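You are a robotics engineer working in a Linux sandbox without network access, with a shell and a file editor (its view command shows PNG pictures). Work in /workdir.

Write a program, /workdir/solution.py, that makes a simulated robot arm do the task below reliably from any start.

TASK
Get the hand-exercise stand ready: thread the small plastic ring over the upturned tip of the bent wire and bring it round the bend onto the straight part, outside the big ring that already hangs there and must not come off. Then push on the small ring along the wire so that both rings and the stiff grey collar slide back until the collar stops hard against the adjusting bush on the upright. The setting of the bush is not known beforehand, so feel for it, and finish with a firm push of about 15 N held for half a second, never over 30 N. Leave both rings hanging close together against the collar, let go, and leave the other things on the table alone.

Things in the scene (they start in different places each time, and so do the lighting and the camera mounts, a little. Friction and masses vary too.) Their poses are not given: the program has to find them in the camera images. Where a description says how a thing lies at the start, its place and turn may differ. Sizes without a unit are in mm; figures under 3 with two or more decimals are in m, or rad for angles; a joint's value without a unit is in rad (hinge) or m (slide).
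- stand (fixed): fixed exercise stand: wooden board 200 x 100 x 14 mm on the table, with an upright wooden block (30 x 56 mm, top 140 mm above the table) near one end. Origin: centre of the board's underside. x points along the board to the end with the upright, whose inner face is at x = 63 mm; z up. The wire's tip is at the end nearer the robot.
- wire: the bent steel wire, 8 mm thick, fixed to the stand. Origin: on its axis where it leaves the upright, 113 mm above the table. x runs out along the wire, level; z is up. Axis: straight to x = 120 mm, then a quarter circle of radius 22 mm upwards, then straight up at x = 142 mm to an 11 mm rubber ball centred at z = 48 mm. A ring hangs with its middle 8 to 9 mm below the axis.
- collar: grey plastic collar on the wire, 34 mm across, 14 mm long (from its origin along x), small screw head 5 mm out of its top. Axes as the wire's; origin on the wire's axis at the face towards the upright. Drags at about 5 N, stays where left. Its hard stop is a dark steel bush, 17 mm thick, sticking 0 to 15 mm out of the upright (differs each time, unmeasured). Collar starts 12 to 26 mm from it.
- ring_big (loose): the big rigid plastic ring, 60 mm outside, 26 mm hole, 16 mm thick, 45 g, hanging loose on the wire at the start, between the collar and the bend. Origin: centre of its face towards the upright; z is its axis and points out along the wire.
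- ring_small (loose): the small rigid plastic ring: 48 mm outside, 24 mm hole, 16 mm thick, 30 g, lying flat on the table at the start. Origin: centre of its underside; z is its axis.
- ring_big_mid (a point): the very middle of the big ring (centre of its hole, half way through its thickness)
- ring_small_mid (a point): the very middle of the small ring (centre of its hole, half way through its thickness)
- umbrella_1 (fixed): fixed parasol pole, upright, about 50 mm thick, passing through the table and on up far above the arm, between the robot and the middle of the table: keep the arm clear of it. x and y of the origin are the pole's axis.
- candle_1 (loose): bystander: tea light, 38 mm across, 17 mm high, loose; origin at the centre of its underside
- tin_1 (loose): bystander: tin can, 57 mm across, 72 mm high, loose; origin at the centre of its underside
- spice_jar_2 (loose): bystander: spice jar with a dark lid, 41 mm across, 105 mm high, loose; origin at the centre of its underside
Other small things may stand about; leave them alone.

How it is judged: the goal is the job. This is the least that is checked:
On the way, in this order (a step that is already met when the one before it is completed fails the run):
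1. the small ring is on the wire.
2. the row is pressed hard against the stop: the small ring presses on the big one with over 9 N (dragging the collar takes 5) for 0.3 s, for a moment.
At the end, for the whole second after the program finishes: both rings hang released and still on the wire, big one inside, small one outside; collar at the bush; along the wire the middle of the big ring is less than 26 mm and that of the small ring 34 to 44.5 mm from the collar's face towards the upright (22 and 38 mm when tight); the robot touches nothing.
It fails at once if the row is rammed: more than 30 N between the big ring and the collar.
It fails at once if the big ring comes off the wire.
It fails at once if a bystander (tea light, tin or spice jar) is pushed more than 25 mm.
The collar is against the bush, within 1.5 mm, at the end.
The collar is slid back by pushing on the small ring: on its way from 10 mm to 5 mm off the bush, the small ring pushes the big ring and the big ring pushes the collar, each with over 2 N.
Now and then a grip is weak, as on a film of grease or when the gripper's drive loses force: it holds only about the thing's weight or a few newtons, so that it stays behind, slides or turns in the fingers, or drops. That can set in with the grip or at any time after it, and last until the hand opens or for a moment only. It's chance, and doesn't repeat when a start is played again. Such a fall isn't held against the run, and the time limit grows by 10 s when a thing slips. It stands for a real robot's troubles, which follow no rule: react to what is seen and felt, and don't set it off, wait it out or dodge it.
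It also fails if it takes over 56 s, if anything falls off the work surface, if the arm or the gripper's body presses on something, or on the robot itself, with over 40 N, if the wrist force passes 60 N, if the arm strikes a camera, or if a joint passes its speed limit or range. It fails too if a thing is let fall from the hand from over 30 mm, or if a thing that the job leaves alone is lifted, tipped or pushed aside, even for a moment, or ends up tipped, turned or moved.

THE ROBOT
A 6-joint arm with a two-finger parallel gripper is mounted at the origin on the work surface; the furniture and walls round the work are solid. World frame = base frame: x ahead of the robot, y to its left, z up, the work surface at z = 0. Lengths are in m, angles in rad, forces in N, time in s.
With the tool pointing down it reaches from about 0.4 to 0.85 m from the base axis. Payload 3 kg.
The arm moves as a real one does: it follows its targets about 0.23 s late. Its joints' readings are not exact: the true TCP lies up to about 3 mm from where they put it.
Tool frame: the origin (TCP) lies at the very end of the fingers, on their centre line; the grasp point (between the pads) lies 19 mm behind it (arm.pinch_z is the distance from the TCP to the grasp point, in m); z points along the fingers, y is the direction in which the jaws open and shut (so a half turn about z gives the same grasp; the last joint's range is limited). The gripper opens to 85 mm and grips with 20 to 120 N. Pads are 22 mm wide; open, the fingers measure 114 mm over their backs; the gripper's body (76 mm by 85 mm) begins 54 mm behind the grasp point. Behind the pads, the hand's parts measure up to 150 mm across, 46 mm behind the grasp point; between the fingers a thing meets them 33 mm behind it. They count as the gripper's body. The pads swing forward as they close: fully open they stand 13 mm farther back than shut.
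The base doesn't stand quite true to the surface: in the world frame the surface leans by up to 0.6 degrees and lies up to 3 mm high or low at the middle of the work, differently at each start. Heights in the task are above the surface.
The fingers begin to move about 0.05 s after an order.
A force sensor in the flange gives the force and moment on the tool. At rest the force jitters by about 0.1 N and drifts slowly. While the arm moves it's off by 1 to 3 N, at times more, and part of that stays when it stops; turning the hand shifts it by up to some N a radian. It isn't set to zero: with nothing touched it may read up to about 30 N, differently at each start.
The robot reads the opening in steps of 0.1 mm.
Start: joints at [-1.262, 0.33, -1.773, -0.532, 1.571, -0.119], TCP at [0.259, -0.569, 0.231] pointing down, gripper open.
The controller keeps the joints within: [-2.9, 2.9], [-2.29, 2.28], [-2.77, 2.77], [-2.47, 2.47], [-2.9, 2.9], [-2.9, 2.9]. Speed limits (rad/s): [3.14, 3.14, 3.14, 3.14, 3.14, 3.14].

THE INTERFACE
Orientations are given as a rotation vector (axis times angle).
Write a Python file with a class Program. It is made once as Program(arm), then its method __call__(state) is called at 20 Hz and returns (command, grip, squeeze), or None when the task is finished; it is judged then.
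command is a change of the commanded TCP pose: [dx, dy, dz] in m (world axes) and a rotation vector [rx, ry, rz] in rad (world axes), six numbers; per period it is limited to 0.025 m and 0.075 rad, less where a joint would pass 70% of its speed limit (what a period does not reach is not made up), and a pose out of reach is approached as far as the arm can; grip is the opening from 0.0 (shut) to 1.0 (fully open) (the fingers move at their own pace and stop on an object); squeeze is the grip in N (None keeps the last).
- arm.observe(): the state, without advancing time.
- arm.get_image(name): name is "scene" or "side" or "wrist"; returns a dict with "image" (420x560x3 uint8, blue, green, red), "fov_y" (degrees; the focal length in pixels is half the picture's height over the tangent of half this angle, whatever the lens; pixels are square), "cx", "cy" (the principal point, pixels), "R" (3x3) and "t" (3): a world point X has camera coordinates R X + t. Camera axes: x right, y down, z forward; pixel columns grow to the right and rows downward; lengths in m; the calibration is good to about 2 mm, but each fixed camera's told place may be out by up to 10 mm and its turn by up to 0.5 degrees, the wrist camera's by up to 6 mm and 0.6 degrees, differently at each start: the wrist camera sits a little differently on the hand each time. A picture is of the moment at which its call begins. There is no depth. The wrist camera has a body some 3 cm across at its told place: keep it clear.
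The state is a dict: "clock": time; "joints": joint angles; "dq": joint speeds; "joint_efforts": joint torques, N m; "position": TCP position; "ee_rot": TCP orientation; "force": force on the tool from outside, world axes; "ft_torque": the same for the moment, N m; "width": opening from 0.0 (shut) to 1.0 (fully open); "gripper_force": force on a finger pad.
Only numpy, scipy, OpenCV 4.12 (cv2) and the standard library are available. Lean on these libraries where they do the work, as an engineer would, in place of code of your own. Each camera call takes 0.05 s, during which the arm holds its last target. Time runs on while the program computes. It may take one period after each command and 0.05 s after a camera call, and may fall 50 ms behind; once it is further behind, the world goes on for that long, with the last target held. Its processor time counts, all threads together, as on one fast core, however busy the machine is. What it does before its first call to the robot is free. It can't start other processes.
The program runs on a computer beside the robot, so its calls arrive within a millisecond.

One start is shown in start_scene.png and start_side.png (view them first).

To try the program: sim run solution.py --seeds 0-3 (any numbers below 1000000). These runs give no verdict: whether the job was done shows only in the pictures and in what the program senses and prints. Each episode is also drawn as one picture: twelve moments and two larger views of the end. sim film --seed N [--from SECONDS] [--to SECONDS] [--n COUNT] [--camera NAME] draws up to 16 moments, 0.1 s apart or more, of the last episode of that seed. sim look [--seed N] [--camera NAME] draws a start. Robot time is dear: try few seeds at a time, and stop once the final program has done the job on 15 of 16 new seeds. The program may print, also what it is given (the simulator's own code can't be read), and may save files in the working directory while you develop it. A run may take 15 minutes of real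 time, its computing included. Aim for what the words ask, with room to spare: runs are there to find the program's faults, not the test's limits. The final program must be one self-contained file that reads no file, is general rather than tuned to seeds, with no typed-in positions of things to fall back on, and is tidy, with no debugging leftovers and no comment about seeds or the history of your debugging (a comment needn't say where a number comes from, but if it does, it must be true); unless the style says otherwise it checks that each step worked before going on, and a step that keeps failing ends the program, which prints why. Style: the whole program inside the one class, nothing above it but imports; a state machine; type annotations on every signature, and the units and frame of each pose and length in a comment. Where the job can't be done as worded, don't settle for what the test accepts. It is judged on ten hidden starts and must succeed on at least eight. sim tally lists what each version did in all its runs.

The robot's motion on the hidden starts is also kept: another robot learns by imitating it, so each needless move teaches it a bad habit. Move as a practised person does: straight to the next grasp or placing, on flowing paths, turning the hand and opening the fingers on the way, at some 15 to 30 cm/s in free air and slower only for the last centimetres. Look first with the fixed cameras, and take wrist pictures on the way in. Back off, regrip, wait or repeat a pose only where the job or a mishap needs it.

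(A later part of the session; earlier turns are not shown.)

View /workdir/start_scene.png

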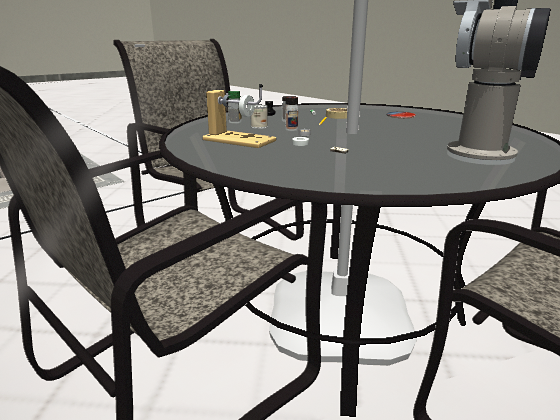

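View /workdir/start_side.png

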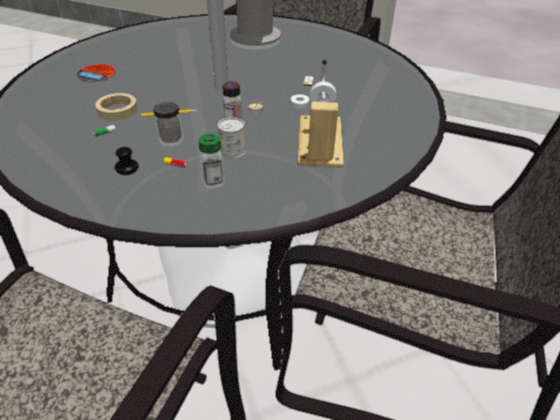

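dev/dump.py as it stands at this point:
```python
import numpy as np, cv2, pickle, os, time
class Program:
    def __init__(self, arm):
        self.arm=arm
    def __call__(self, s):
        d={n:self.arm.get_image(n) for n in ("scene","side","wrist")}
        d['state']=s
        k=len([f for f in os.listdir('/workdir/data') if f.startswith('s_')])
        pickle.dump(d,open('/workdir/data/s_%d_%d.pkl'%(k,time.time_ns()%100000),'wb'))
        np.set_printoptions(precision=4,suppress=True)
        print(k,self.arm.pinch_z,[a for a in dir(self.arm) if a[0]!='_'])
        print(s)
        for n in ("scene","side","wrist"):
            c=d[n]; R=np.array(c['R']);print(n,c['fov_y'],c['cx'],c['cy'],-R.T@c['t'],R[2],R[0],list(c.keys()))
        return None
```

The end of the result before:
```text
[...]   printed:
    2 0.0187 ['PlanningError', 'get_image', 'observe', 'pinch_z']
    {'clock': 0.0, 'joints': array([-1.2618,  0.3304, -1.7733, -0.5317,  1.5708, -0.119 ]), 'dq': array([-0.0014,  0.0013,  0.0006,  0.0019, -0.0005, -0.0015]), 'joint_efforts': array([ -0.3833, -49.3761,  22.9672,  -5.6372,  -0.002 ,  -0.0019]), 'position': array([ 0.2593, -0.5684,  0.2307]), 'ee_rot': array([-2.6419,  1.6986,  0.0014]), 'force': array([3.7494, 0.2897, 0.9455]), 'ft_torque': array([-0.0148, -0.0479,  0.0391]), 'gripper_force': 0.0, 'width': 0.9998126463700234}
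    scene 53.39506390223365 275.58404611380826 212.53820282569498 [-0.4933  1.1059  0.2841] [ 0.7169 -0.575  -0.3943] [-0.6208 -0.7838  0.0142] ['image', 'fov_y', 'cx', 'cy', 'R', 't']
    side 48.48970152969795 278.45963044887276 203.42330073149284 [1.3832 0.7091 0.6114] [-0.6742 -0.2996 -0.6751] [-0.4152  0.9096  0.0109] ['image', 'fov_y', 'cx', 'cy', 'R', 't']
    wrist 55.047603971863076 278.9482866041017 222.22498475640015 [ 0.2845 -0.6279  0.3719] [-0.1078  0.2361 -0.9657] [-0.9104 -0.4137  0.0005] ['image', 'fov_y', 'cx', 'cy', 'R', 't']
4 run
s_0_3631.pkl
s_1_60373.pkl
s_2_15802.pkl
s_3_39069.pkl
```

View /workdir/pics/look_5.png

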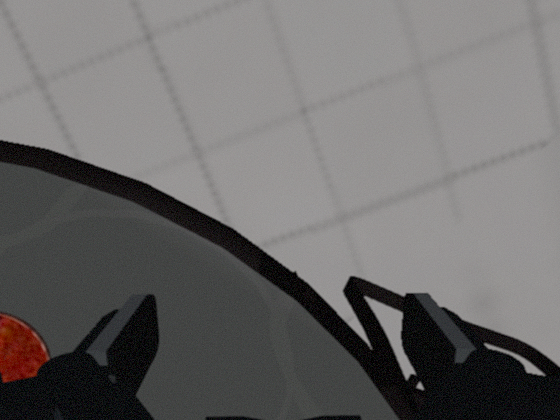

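```bash
cd /workdir; sim run dev/dump.py --seeds 4-19 > /tmp/o.txt; grep -E "^    [0-9]+ 0.0187|^seed" /tmp/o.txt | cut -c1-20 | paste - - ; cat > dev/mont.py <<'E'
import pickle,glob,cv2,numpy as np
fs=sorted(glob.glob('data/s_*.pkl'),key=lambda f:int(f.split('_')[1]))
for cam,box in (('scene',(130,60,410,200)),('side',(130,20,450,220))):
  for part in range(2):
    ims=[]
    for f in fs[part*10:part*10+10]:
        d=pickle.load(open(f,'rb'));im=d[cam]['image'][box[1]:box[3],box[0]:box[2]]
        im=cv2.resize(im,None,fx=2,fy=2,interpolation=cv2.INTER_CUBIC);cv2.putText(im,f[5:],(5,15),0,.5,(0,0,255));ims.append(im)
    ims+= [ims[0]*0]*2
    cv2.imwrite(f'pics/m_{cam}{part}.png',np.vstack([np.hstack(ims[i:i+3]) for i in range(0,12,3)]))
E
python3 dev/mont.py
```

View /workdir/pics/m_scene0.png

View /workdir/pics/m_side0.png

View /workdir/pics/m_side1.png

```text
seed 4: ran (1.45 s)	    6 0.0187 ['Plann
seed 5: ran (1.45 s)	    5 0.0187 ['Plann
seed 6: ran (1.45 s)	    4 0.0187 ['Plann
seed 7: ran (1.45 s)	    7 0.0187 ['Plann
seed 8: ran (1.45 s)	    11 0.0187 ['Plan
seed 9: ran (1.45 s)	    10 0.0187 ['Plan
seed 10: ran (1.45 s	    8 0.0187 ['Plann
seed 11: ran (1.45 s	    9 0.0187 ['Plann
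seed 12: ran (1.45 s	    14 0.0187 ['Plan
seed 13: ran (1.45 s	    12 0.0187 ['Plan
seed 14: ran (1.45 s	    13 0.0187 ['Plan
seed 15: ran (1.45 s	    15 0.0187 ['Plan
seed 16: ran (1.45 s	    18 0.0187 ['Plan
seed 17: ran (1.45 s	    16 0.0187 ['Plan
seed 18: ran (1.45 s	    17 0.0187 ['Plan
seed 19: ran (1.45 s	    19 0.0187 ['Plan
```

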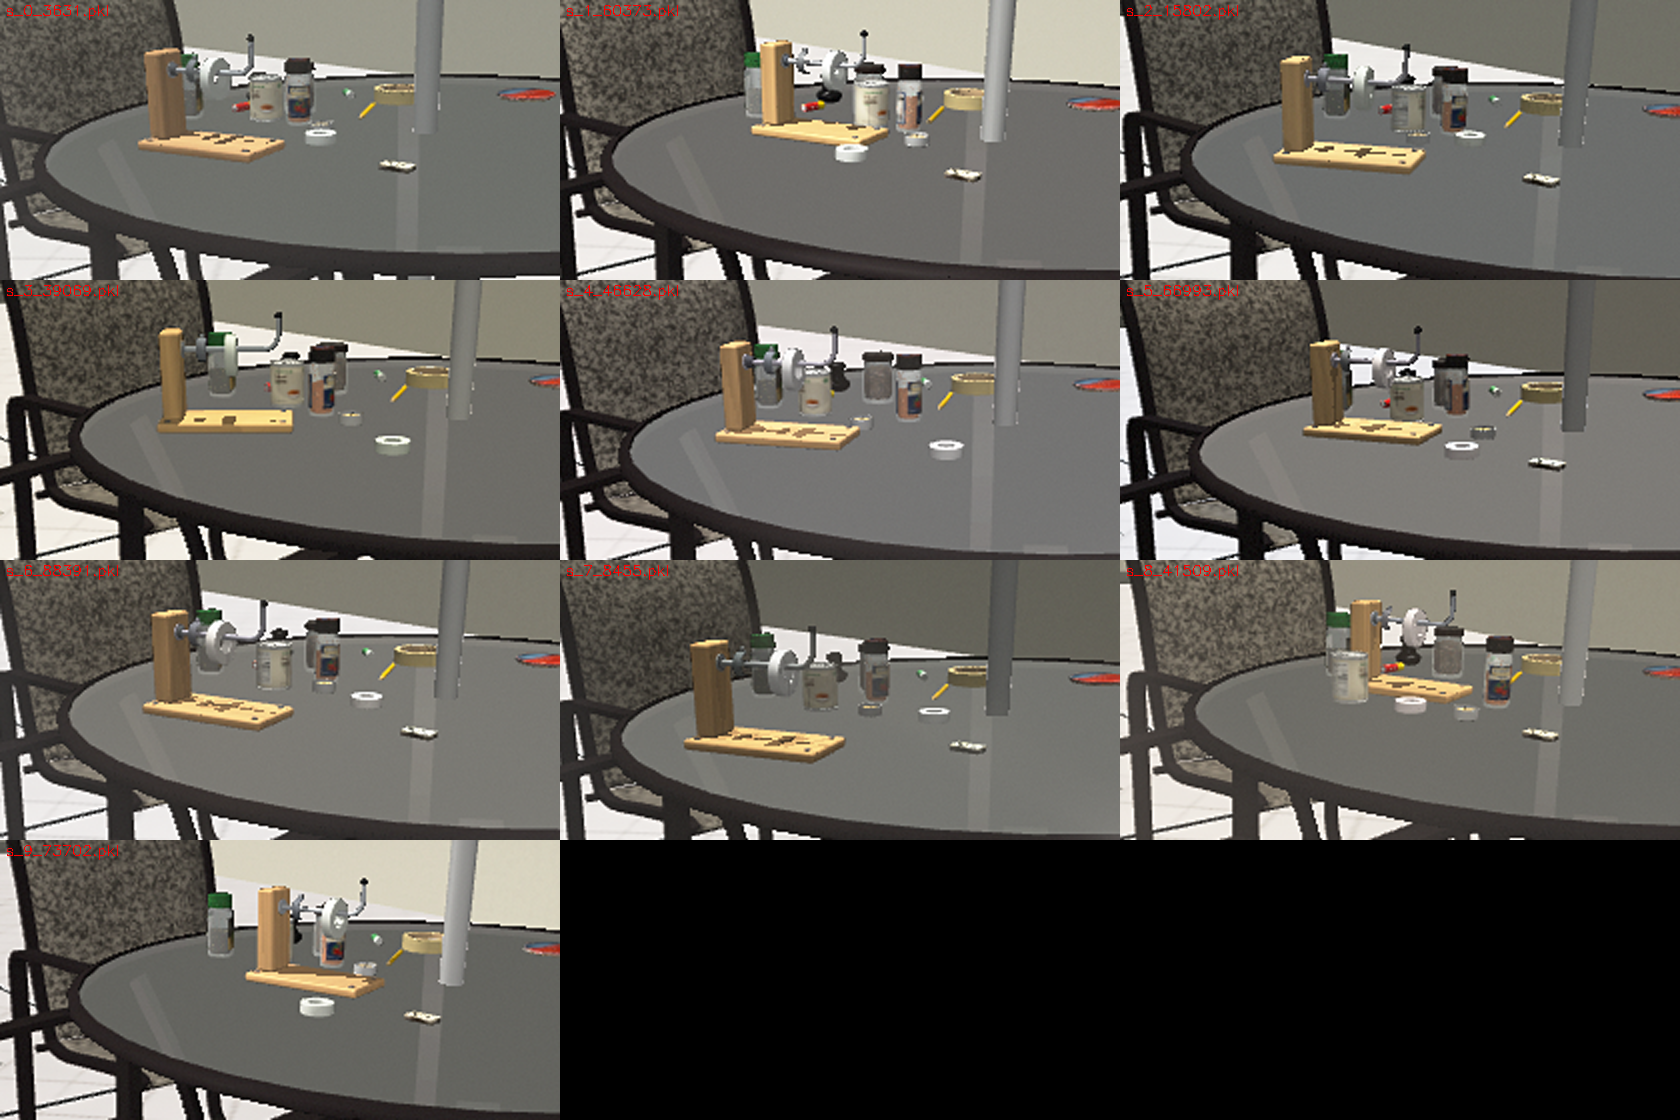

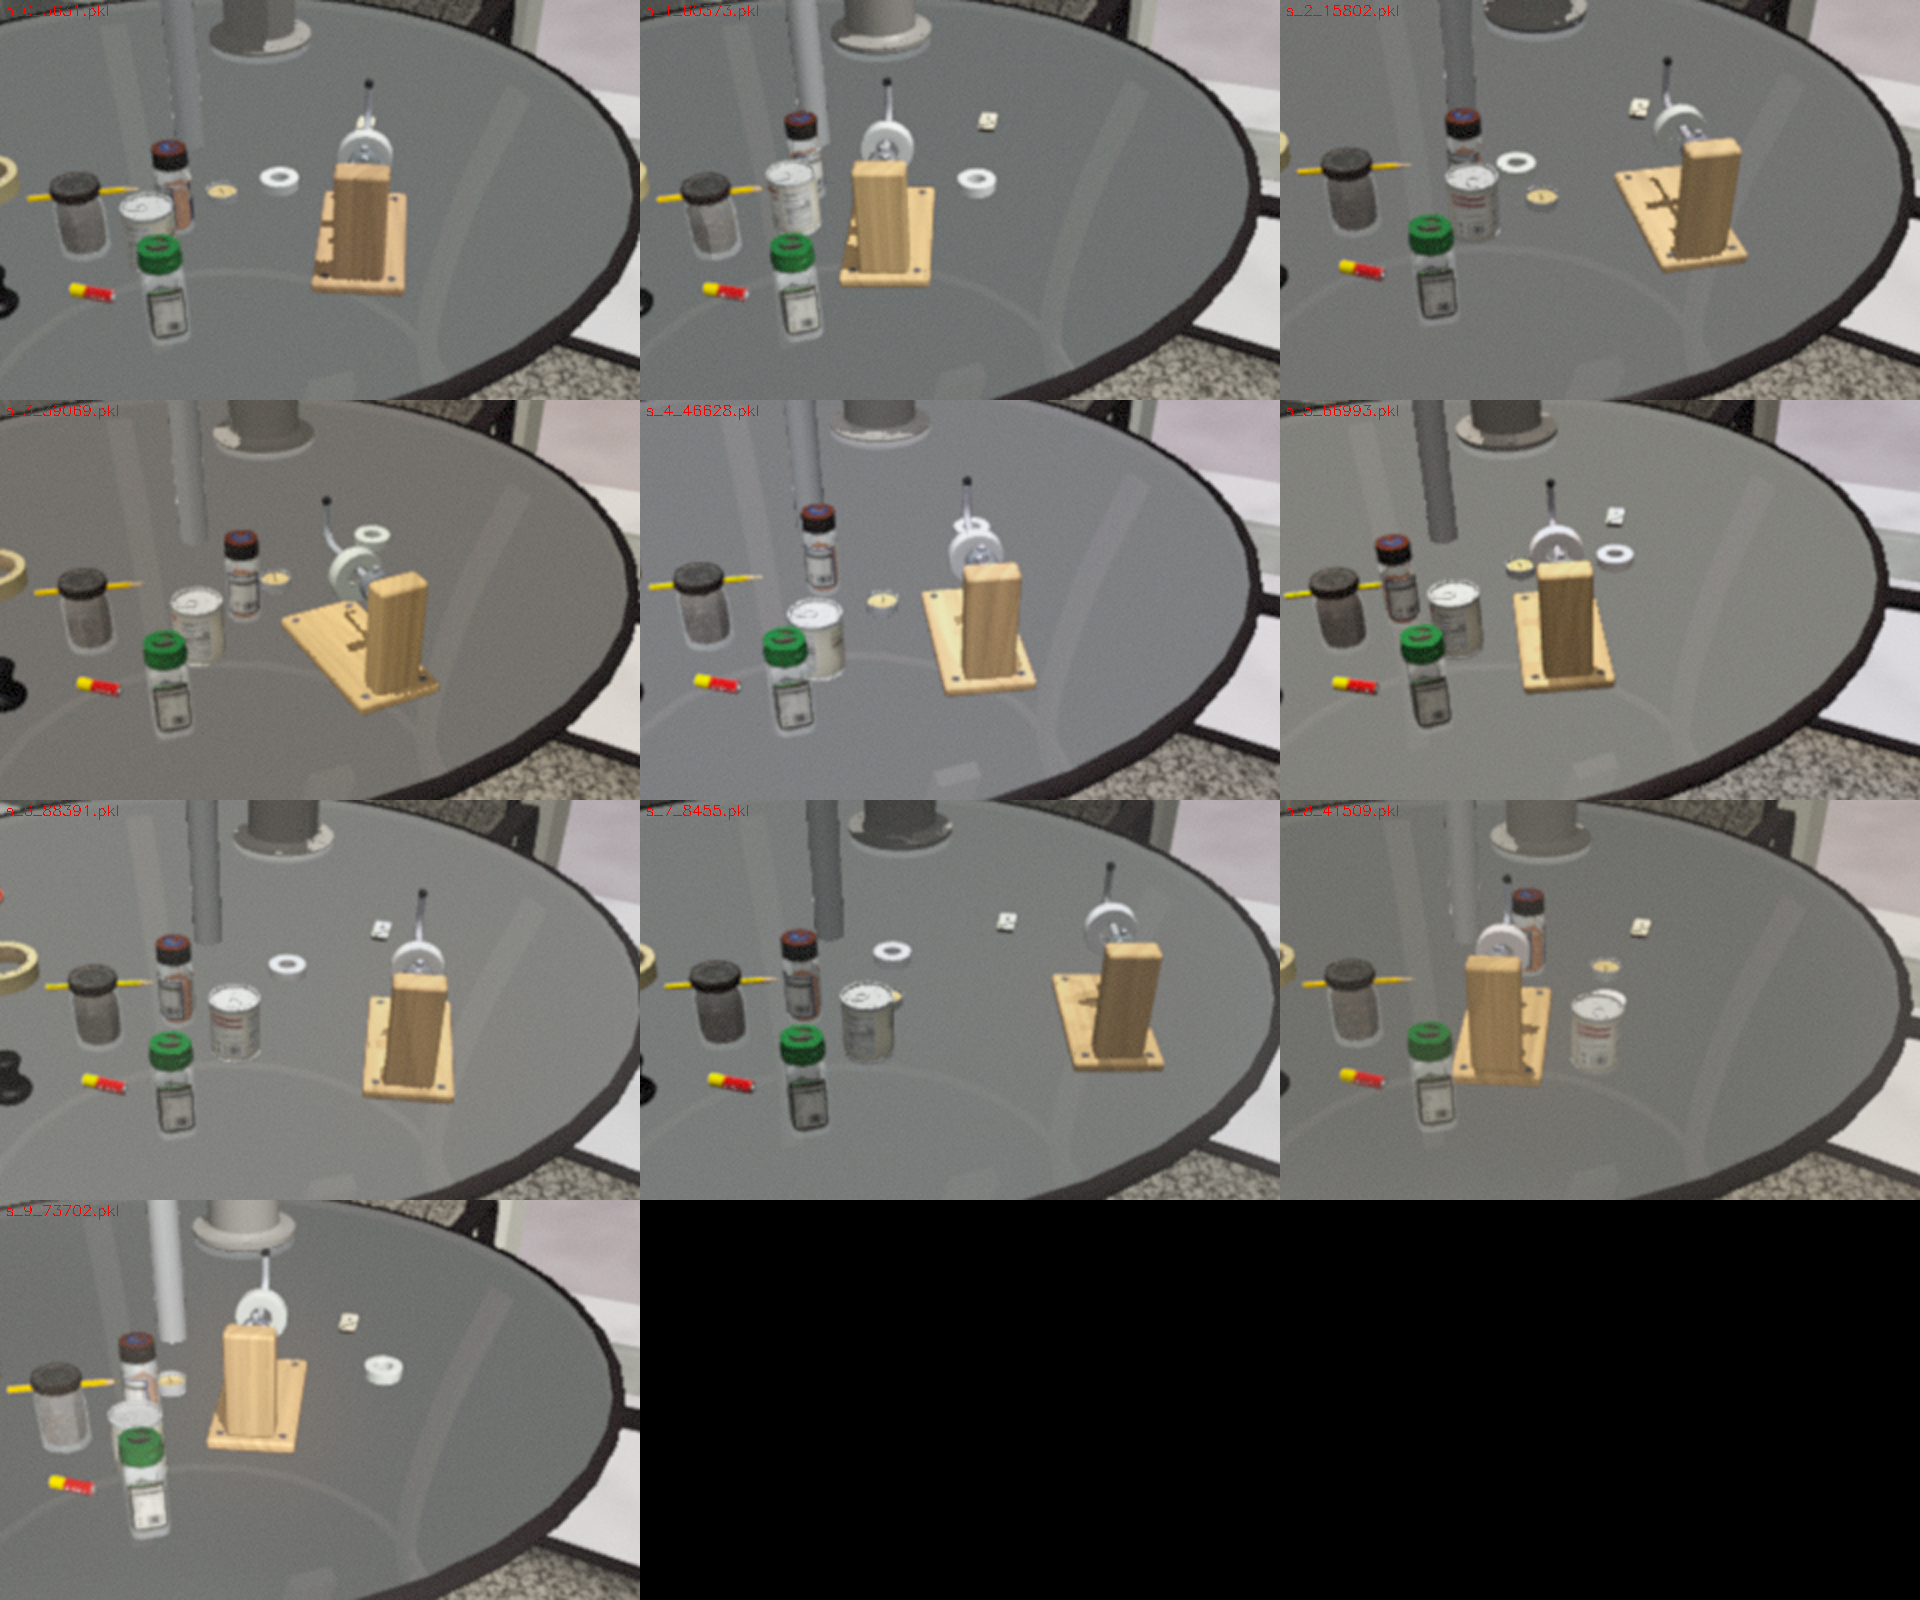

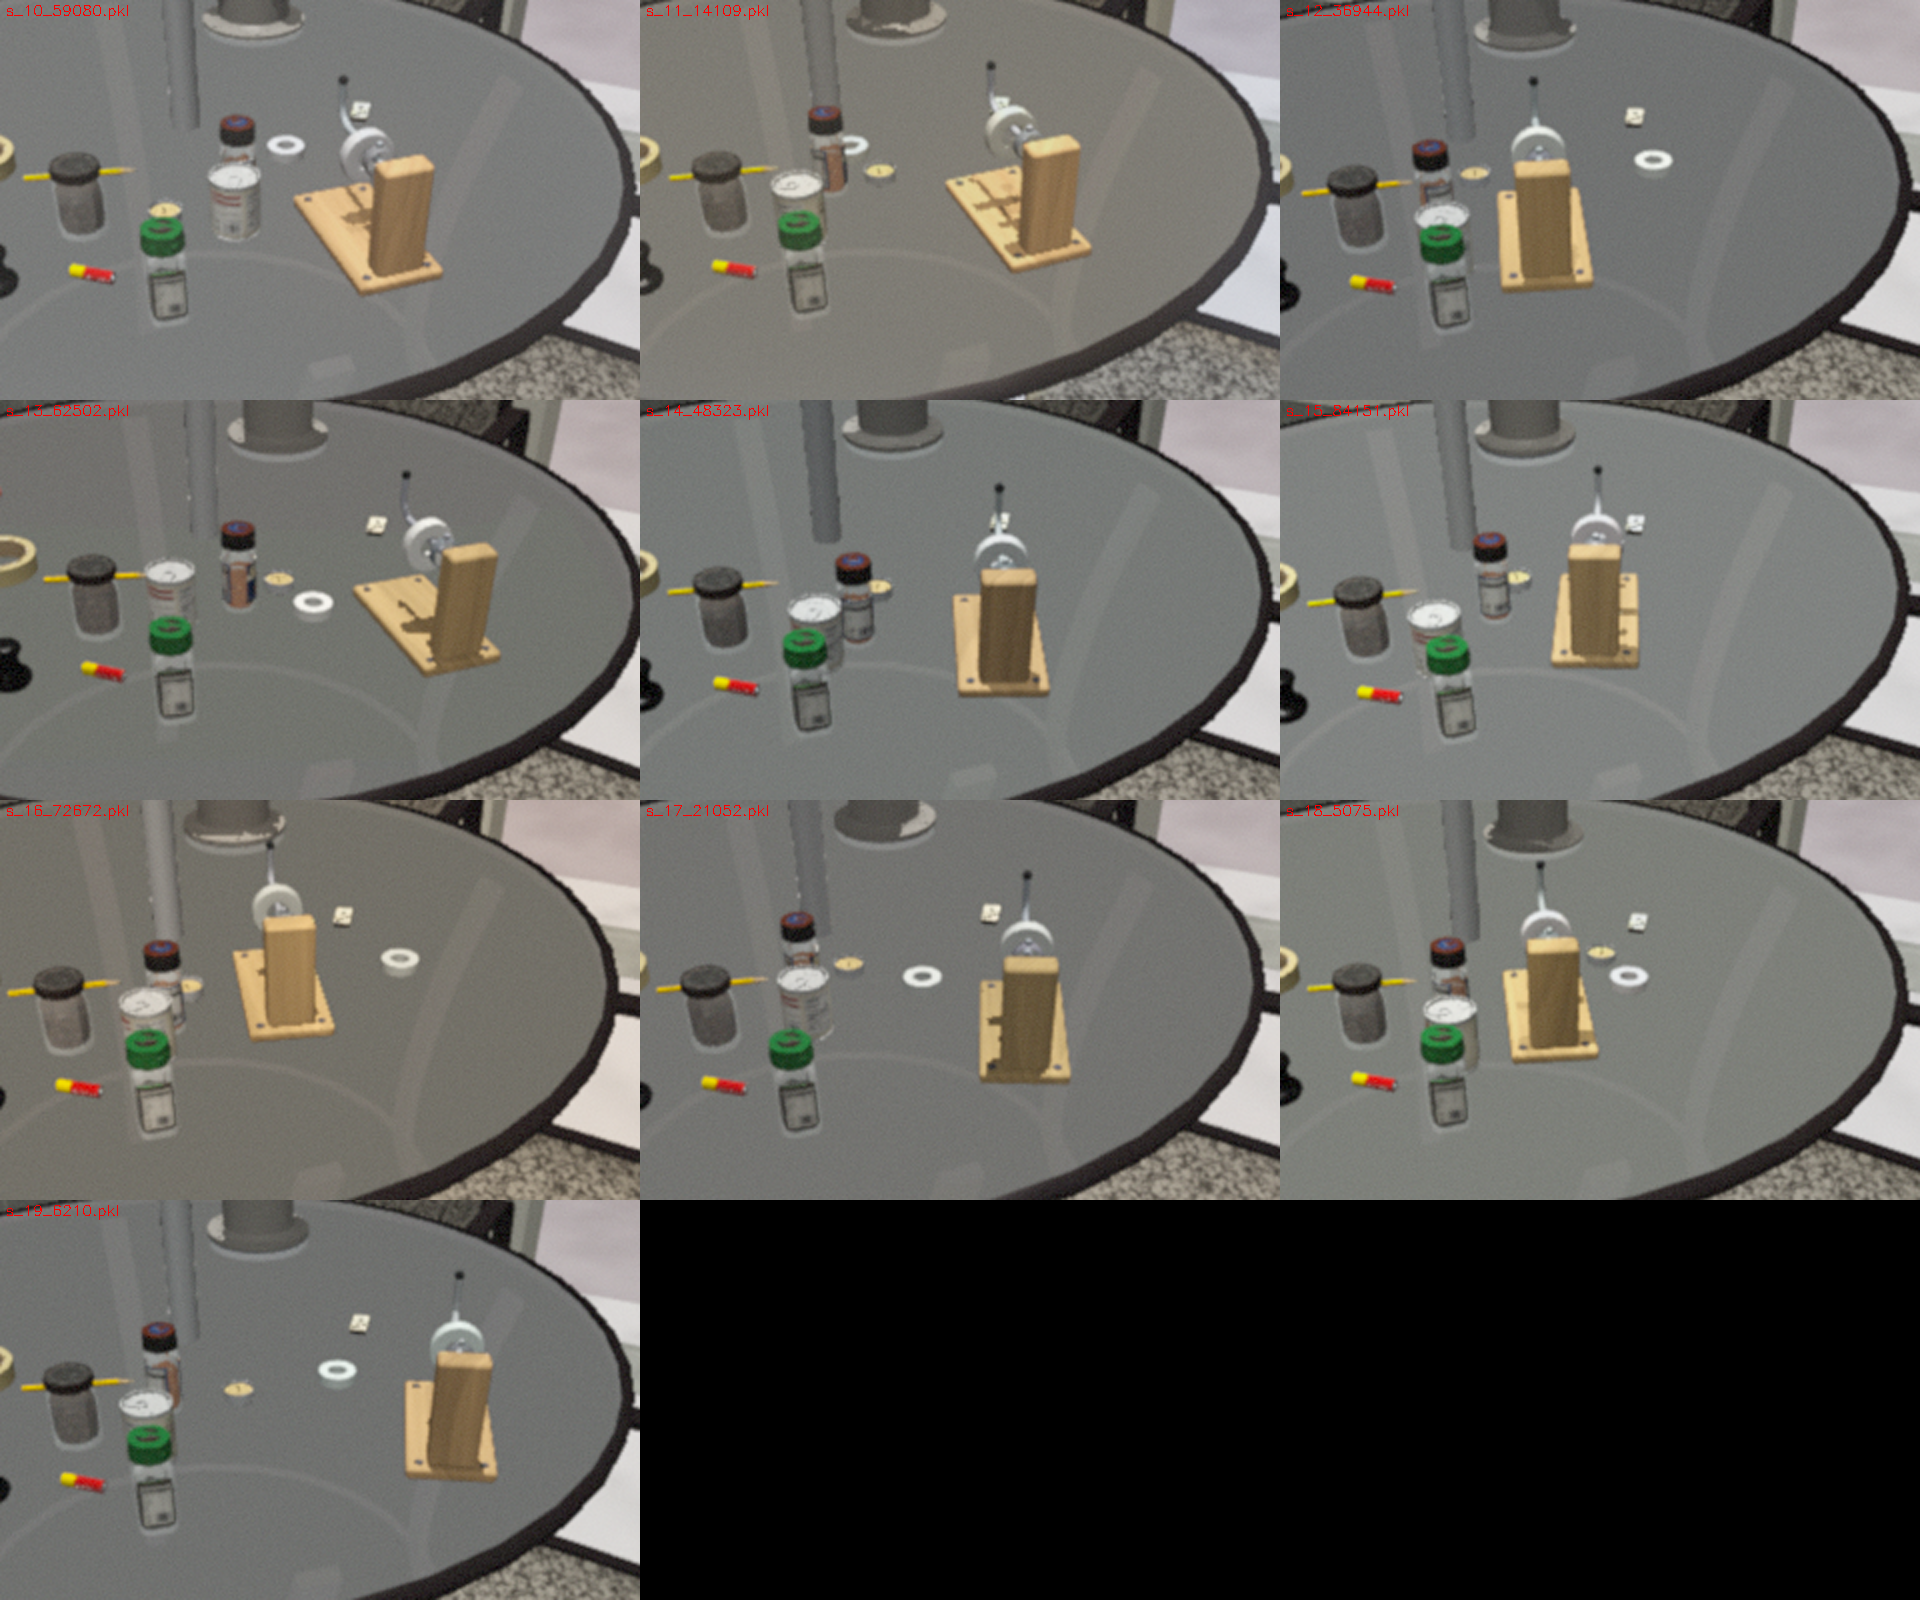

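```bash
cd /workdir; ls pics; cat > dev/common.py <<'E'
import pickle,glob,cv2,numpy as np
np.set_printoptions(precision=4,suppress=True,linewidth=160)
def files(): return sorted(glob.glob('/workdir/data/s_*.pkl'),key=lambda f:int(f.split('_')[1]))
def load(f): return pickle.load(open(f,'rb'))
def foc(c): return 210/np.tan(np.radians(c['fov_y'])/2)
def ray(c,u,v):
    R=np.array(c['R']);f=foc(c);return -R.T@c['t'],R.T@np.array([(u-c['cx'])/f,(v-c['cy'])/f,1])
def onz(c,u,v,z):
    o,d=ray(c,u,v);return o+d*(z-o[2])/d[2]
def proj(c,X):
    Y=np.asarray(X)@np.array(c['R']).T+c['t'];return Y[...,:2]/Y[...,2:]*foc(c)+[c['cx'],c['cy']]
E
cat > dev/top.py <<'E'
from common import *
ims=[]
for f in files()[:3]:
    d=load(f);row=[]
    for n in('scene','side'):
        x,y=np.meshgrid(np.arange(-.2,1.,.002),np.arange(.6,-.6,-.002))
        p=proj(d[n],np.stack([x,y,0*x],-1)).astype(np.float32)
        im=cv2.remap(d[n]['image'],p[...,0],p[...,1],1)
        for k in range(0,600,50): im[k]//=2; im[:,k]//=2
        row.append(im)
    ims.append(np.vstack(row))
cv2.imwrite('/workdir/pics/top.png',np.hstack(ims))
E
cd dev; python3 top.py; cd ..; sim film --seed 0 --n 2; sim look --seed 0 --camera foo
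```

View /workdir/pics/top.png

```text
look_1.png
look_2.png
look_3.png
look_4.png
look_5.png
m_scene0.png
m_scene1.png
m_side0.png
m_side1.png
picture: /workdir/pics/part_0_0.png
refused: cameras: scene, side, wrist
```

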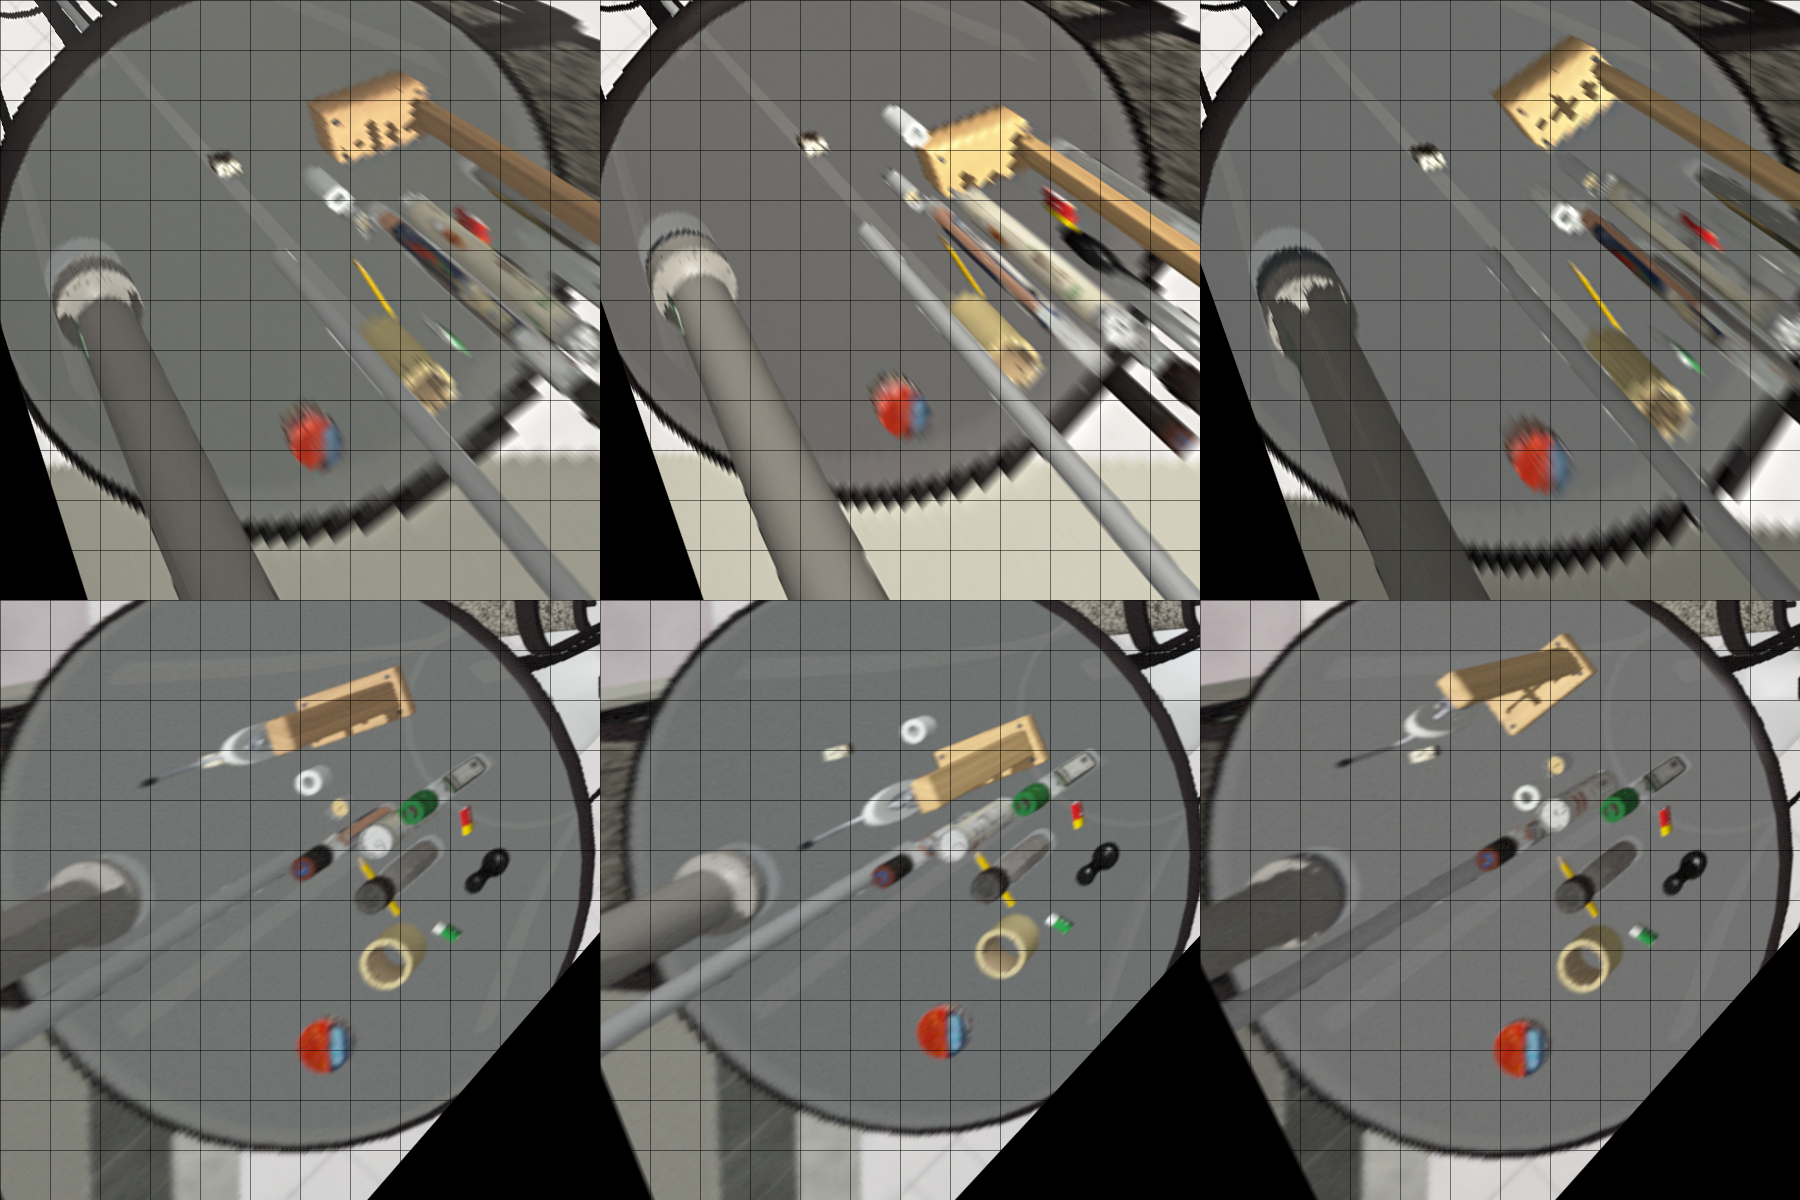

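View /workdir/pics/part_0_0.png

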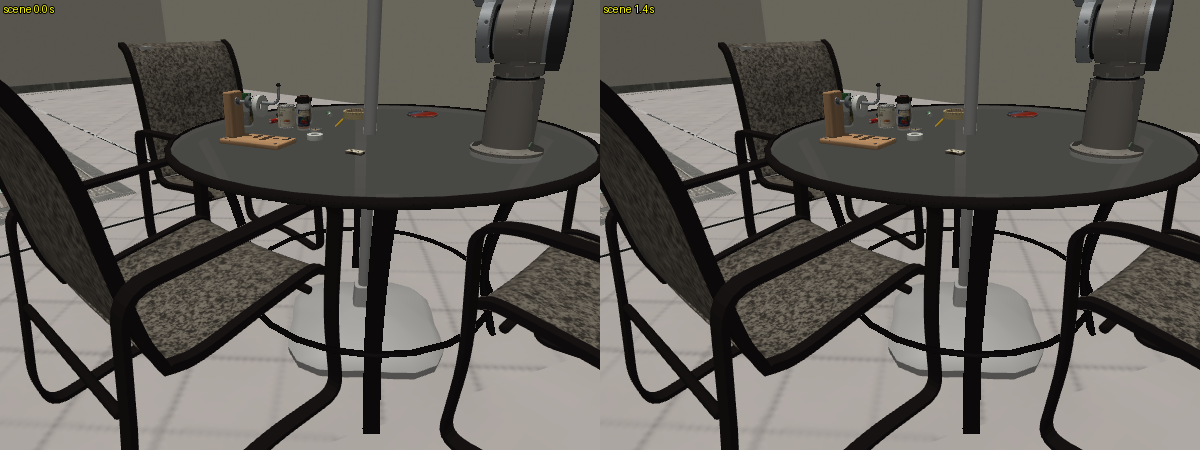

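```bash
cd /workdir; cat > dev/ident.py <<'E'
import numpy as np, pickle
class Program:
    def __init__(self, arm):
        self.arm=arm; self.log=[]; self.ims=[]
        rad=np.array([.3,-.95,0]); tan=np.array([.95,.3,0]); z=np.array([0,0,1.]); o=np.zeros(3)
        segs=[(z*.2,o,20),(o,o,12),(-rad*.22,o,20),(o,o,12),(o,rad*.6,15),(o,-rad*.6+z*.5,15),(o,-z*.5,15),(tan*.08+z*.15,o,15),(-rad*.1,o,15),(o,o,12),(o,tan*.9,20),(o,o,12),(o,tan*.6,20),(o,o,12)]
        self.c=[]
        for p,r,n in segs: self.c+=[np.r_[p,r]/n]*n
    def __call__(self,s):
        k=len(self.log)
        if k>=len(self.c):
            self.ims.append({n:self.arm.get_image(n) for n in('wrist','scene','side')})
            pickle.dump((self.log,self.ims),open('/workdir/data/ident.pkl','wb'));return None
        self.log.append((s,self.c[k]))
        return self.c[k],1.0,None
E
sim run dev/ident.py --seeds 0 --film
```

```text
seed 0: stopped at 10.07 s: the arm or the gripper's body pressed on something with over 40 N (10.07 s)
  peaks (forces smoothed over 0.04 s; joint_speed as a share of its limit): {'wrist_N': 42.41, 'joint_speed': 0.64}
seed 0 drawn, picture: /workdir/pics/film_21_0.png
1 run
```

View /workdir/pics/film_21_0.png

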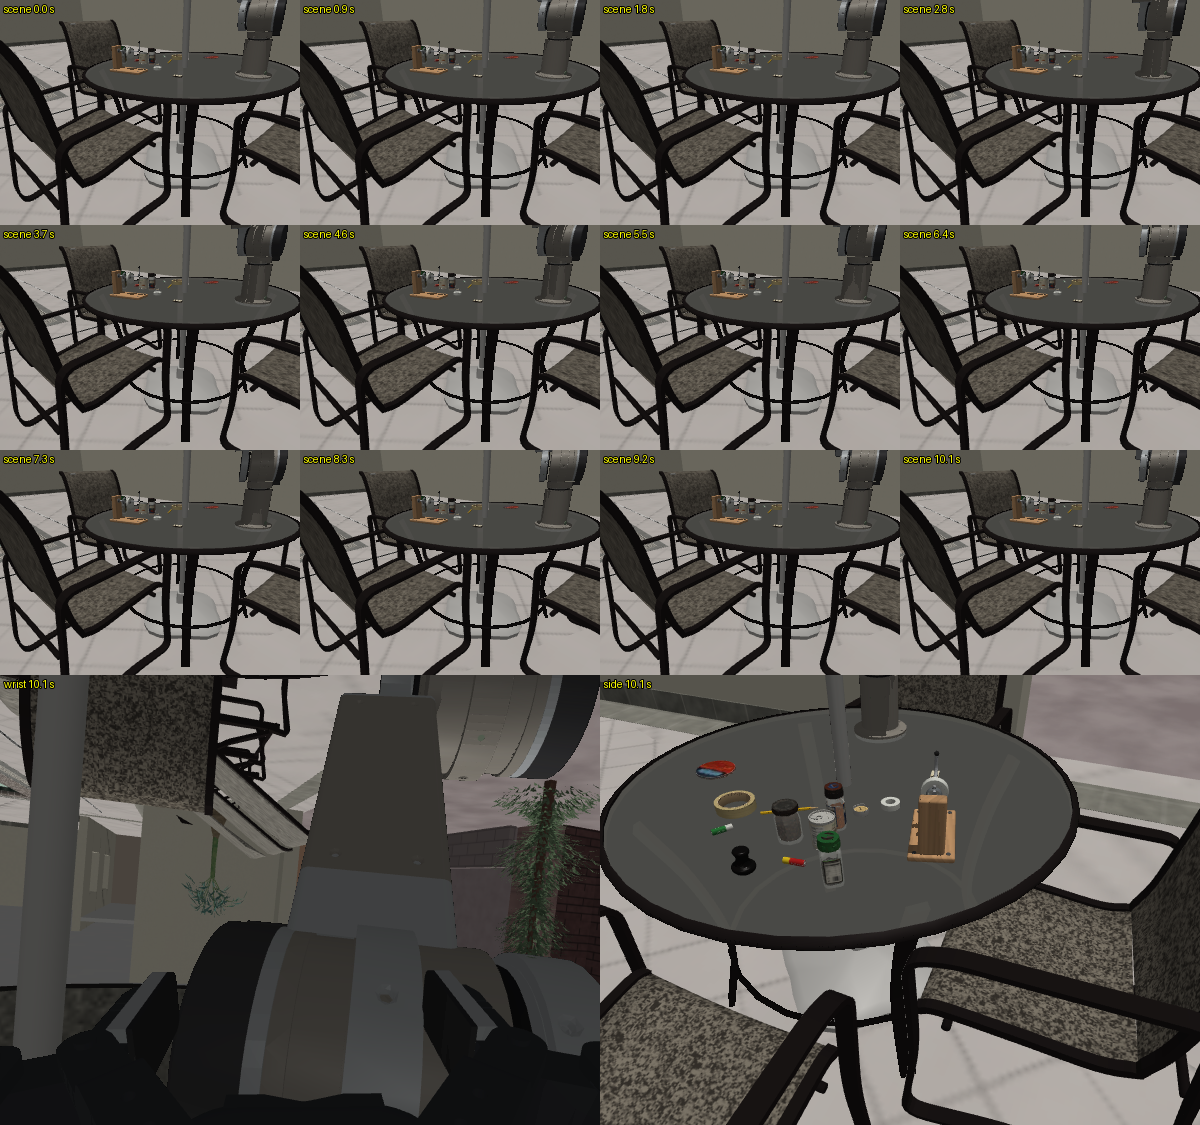

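```bash
cd /workdir; sed -i 's/,(o,tan\*.6,20),(o,o,12)\]/,(rad*.3-z*.1,o,20),(o,tan*.6,12),(o,o,12)]/' dev/ident.py; sim run dev/ident.py --seeds 0; cat > dev/fit.py <<'E'
from common import *
from scipy.spatial.transform import Rotation as Ro
from scipy.optimize import least_squares
log,ims=load('/workdir/data/ident.pkl')
q=np.array([s['joints'] for s,c in log]);p=np.array([s['position'] for s,c in log]);r=Ro.from_rotvec([s['ee_rot'] for s,c in log])
for k in range(0,len(log),6): print(k,round(log[k][0]['clock'],2),q[k],p[k],log[k][0]['force'])
import itertools
def fk(q,x,sg):
    E=lambda a,t:Ro.from_rotvec(np.outer(t,a))
    R1=E([0,0,1],q[:,0]);R2=R1*E([0,1,0],sg[0]*q[:,1]);R3=R2*E([0,1,0],sg[1]*q[:,2]);R4=R3*E([0,1,0],sg[2]*q[:,3])
    return R1,R2,R3,R4
for sg in [(1,-1,1),(-1,1,-1)]:
    R1,R2,R3,R4=fk(q,None,sg)
    A=np.concatenate([R1.as_matrix(),R2.as_matrix()[:,:,[0,2]],R3.as_matrix()[:,:,[0,2]],R4.as_matrix()[:,:,[0,2]],r.as_matrix()[:,:,2:]],2).reshape(-1,10)
    x=np.linalg.lstsq(A,p.ravel(),rcond=None)[0];print(sg,x,np.abs(A@x-p.ravel()).max())
    M=(R4.inv()*r).as_matrix()
    for k in (0,78,95): print(q[k],M[k])
c=np.cumsum([c for s,c in log],0)
for k in range(32):print(k,c[k,2],p[k,2]-p[0,2])
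cv2.imwrite('/workdir/pics/a.png',cv2.resize(ims[0]['wrist']['image'],None,fx=2,fy=2))
E
cd dev; python3 fit.py
```

```text
seed 0: ran (12.8 s)
  peaks (forces smoothed over 0.04 s; joint_speed as a share of its limit): {'wrist_N': 1.68, 'joint_speed': 0.64}
seed 0 drawn, picture: /workdir/pics/film_22_0.png
1 run
0 0.0 [-1.262   0.3304 -1.7733 -0.5317  1.5708 -0.119 ] [ 0.2592 -0.5684  0.2307] [  4.3104   7.6537 -12.7796]
6 0.3 [-1.262   0.3057 -1.7403 -0.4713  1.5708 -0.119 ] [ 0.2591 -0.5681  0.2488] [  3.1425   7.3377 -13.0157]
12 0.6 [-1.2619  0.2493 -1.6259 -0.3015  1.5708 -0.119 ] [ 0.2594 -0.5691  0.3043] [  3.6647   7.216  -13.3005]
18 0.9 [-1.262   0.2158 -1.4742 -0.1164  1.5708 -0.119 ] [ 0.2596 -0.5695  0.364 ] [  3.9455   7.7253 -13.6746]
24 1.2 [-1.2619  0.2098 -1.3125  0.0503  1.5708 -0.119 ] [ 0.2596 -0.5695  0.4174] [  4.8825   8.5218 -13.2807]
30 1.5 [-1.262   0.2098 -1.2751  0.0874  1.5708 -0.119 ] [ 0.2594 -0.5688  0.4292] [  4.1244   8.3114 -13.6529]
36 1.8 [-1.262   0.1861 -1.2909  0.0902  1.5708 -0.119 ] [ 0.2571 -0.5617  0.4346] [  4.3078   6.4361 -13.0703]
42 2.1 [-1.262   0.0348 -1.458   0.0787  1.5708 -0.119 ] [ 0.2404 -0.5094  0.4347] [  3.7952   7.1597 -12.8581]
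48 2.4 [-1.262  -0.1447 -1.6253  0.0805  1.5708 -0.119 ] [ 0.2213 -0.4496  0.4374] [  4.2538   7.6077 -13.5724]
54 2.7 [-1.262  -0.326  -1.7578  0.1293  1.5708 -0.119 ] [ 0.2014 -0.3872  0.4373] [  3.8396   8.8059 -14.1903]
60 3.0 [-1.262  -0.3954 -1.8064  0.1553  1.5708 -0.119 ] [ 0.1936 -0.3628  0.4338] [  4.139    7.185  -13.2931]
66 3.3 [-1.262  -0.4012 -1.8133  0.1579  1.5708 -0.1178] [ 0.1928 -0.3602  0.4317] [  4.0084   7.2436 -12.9264]
72 3.6 [-1.3379 -0.414  -1.8191  0.1811  1.7174 -0.1989] [ 0.1953 -0.3581  0.4308] [  3.6818   7.2825 -13.4976]
78 3.9 [-1.4633 -0.4179 -1.8193  0.2625  1.9389 -0.341 ] [ 0.1952 -0.3559  0.427 ] [  4.2875   7.335  -12.279 ]
84 4.2 [-1.5315 -0.3943 -1.7795  0.3628  2.0598 -0.4742] [ 0.1949 -0.3561  0.4297] [  3.7486   7.9334 -11.4654]
90 4.5 [-1.4329 -0.3475 -1.7133  0.3678  1.8735 -0.5188] [ 0.1926 -0.3558  0.4286] [  2.8328   7.4331 -12.214 ]
96 4.8 [-1.2982 -0.3101 -1.6704  0.361   1.636  -0.5455] [ 0.1915 -0.3544  0.4273] [  1.654    7.8413 -12.6732]
102 5.1 [-1.2539 -0.2965 -1.6562  0.3602  1.5592 -0.4485] [ 0.192  -0.3557  0.4288] [  1.1822   8.0317 -12.8624]
108 5.4 [-1.2553 -0.2958 -1.6542  0.3602  1.5688 -0.2726] [ 0.1937 -0.3558  0.4295] [  2.6777   8.1599 -13.3731]
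114 5.7 [-1.2568 -0.2873 -1.6062  0.395   1.5907 -0.1146] [ 0.1983 -0.3558  0.4435] [  3.6845   7.5741 -13.4209]
120 6.0 [-1.1969 -0.2239 -1.3843  0.5502  1.603  -0.029 ] [ 0.2244 -0.3486  0.4971] [  5.068    8.5567 -12.8128]
126 6.3 [-1.1269 -0.119  -1.088   0.7386  1.613   0.0424] [ 0.2541 -0.3392  0.5569] [  3.4504   6.8777 -11.6806]
132 6.6 [-1.0888 -0.1204 -1.0034  0.8257  1.6196  0.0802] [ 0.2602 -0.3135  0.5783] [  4.3087   6.267  -13.06  ]
138 6.9 [-1.0668 -0.2086 -1.0586  0.8535  1.6234  0.1012] [ 0.25   -0.275   0.5821] [  3.863    6.898  -10.1867]
144 7.2 [-1.0497 -0.2774 -1.1036  0.8769  1.626   0.118 ] [ 0.2408 -0.2452  0.5818] [  4.4673   8.669  -12.627 ]
150 7.5 [-1.0472 -0.2869 -1.1103  0.8805  1.6264  0.1207] [ 0.2394 -0.241   0.5813] [  4.8984   6.9651 -12.4072]
156 7.8 [-1.0473 -0.2369 -1.0335  0.966   1.6374  0.1181] [ 0.2397 -0.2366  0.581 ] [  4.1578   8.1973 -11.8392]
162 8.1 [-1.0695  0.0303 -0.635   1.3316  1.673   0.0797] [ 0.2407 -0.2368  0.5835] [  4.5031   8.2497 -10.8732]
168 8.4 [-1.0878  0.3512 -0.1227  1.7415  1.6983  0.0451] [ 0.2391 -0.2341  0.5762] [ 4.2273  7.0003 -8.7442]
174 8.7 [-1.1043  0.4961 -0.0178  1.9369  1.718   0.0081] [ 0.2318 -0.2213  0.5461] [ 4.5101  6.0784 -9.1713]
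180 9.0 [-1.1145  0.533  -0.0034  1.9804  1.7228 -0.0067] [ 0.229  -0.2202  0.5385] [ 4.3366  5.7961 -8.3403]
186 9.3 [-1.1193  0.5436  0.      1.9836  1.7232 -0.0099] [ 0.2289 -0.223   0.5358] [ 4.4675  7.4196 -8.2247]
192 9.6 [-1.1391  0.6383  0.0001  1.884   1.7148 -0.0204] [ 0.2455 -0.2778  0.4998] [ 5.6604  5.4564 -7.5232]
198 9.9 [-1.1607  0.7566  0.      1.752   1.7005 -0.0312] [ 0.2626 -0.3443  0.4474] [ 4.0615  7.3704 -8.9869]
204 10.2 [-1.1791  0.8669 -0.0001  1.6146  1.6897 -0.0397] [ 0.2768 -0.4052  0.392 ] [  3.859    7.1495 -10.0974]
210 10.5 [-1.1924  0.9349 -0.0702  1.5849  1.6862 -0.0537] [ 0.273  -0.4151  0.3435] [ 4.9756  5.131  -7.6996]
216 10.8 [-1.202   1.0509 -0.0547  1.756   1.6862 -0.0724] [ 0.2533 -0.377   0.3113] [ 4.6918  3.7593 -8.0017]
222 11.1 [-1.2068  1.1264 -0.0169  1.8634  1.6863 -0.0816] [ 0.2437 -0.3578  0.3014] [ 5.0859  3.3048 -8.5465]
(1, -1, 1) [-0.      0.0742  0.2755  0.      0.3619  0.      0.3148  0.      0.232   0.2269] 1.1657341758564144e-15
[-1.262   0.3304 -1.7733 -0.5317  1.5708 -0.119 ] [[-0.      0.      1.    ]
 [ 0.1187 -0.9929  0.    ]
 [ 0.9929  0.1187  0.    ]]
[-1.4633 -0.4179 -1.8193  0.2625  1.9389 -0.341 ] [[-0.1204  0.3392  0.933 ]
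 [ 0.312  -0.8793  0.3599]
 [ 0.9424  0.3344 -0.    ]]
[-1.3199 -0.3154 -1.6754  0.3625  1.6744 -0.5424] [[-0.0534  0.0886  0.9946]
 [ 0.5134 -0.8519  0.1035]
 [ 0.8565  0.5162 -0.    ]]
(-1, 1, -1) [ 1.011   0.08    0.6959 -0.0511 -0.2127 -0.1947  0.2426  0.2489  0.1842  0.1569] 0.10930311122221714
[-1.262   0.3304 -1.7733 -0.5317  1.5708 -0.119 ] [[-0.0024 -0.0003 -1.    ]
 [ 0.1187 -0.9929  0.    ]
 [-0.9929 -0.1187  0.0024]]
[-1.4633 -0.4179 -1.8193  0.2625  1.9389 -0.341 ] [[-0.056  -0.3952 -0.9169]
 [ 0.312  -0.8793  0.3599]
 [-0.9484 -0.2659  0.1725]]
[-1.3199 -0.3154 -1.6754  0.3625  1.6744 -0.5424] [[-0.2049 -0.2388 -0.9492]
 [ 0.5134 -0.8519  0.1035]
 [-0.8333 -0.4662  0.2972]]
0 0.01 0.0
1 0.02 -9.005176455939568e-06
2 0.03 -1.7045372542129344e-05
3 0.04 0.0006067862123996792
4 0.05 0.004247623433335845
5 0.060000000000000005 0.01052893495704707
6 0.07 0.018085324960890437
7 0.08 0.026393666143666866
8 0.09 0.03526264483830435
9 0.09999999999999999 0.04452677810259767
10 0.10999999999999999 0.05404039482225423
11 0.11999999999999998 0.06373090498634856
12 0.12999999999999998 0.07354301349622802
13 0.13999999999999999 0.08342175428554713
14 0.15 0.09334881332572223
15 0.16 0.10330562809215785
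16 0.17 0.11327566340137121
17 0.18000000000000002 0.12328574590805927
18 0.19000000000000003 0.13329228274723434
19 0.20000000000000004 0.14329653098836406
20 0.20000000000000004 0.15331791213897453
21 0.20000000000000004 0.16335543095353502
22 0.20000000000000004 0.1730035723911613
23 0.20000000000000004 0.18094688361668568
24 0.20000000000000004 0.18666416970665003
25 0.20000000000000004 0.1906965510046004
26 0.20000000000000004 0.19353775432883372
27 0.20000000000000004 0.19554714673056964
28 0.20000000000000004 0.1969193968389609
29 0.20000000000000004 0.1978553375103058
30 0.20000000000000004 0.19848773122092564
31 0.20000000000000004 0.19893515498274386
```

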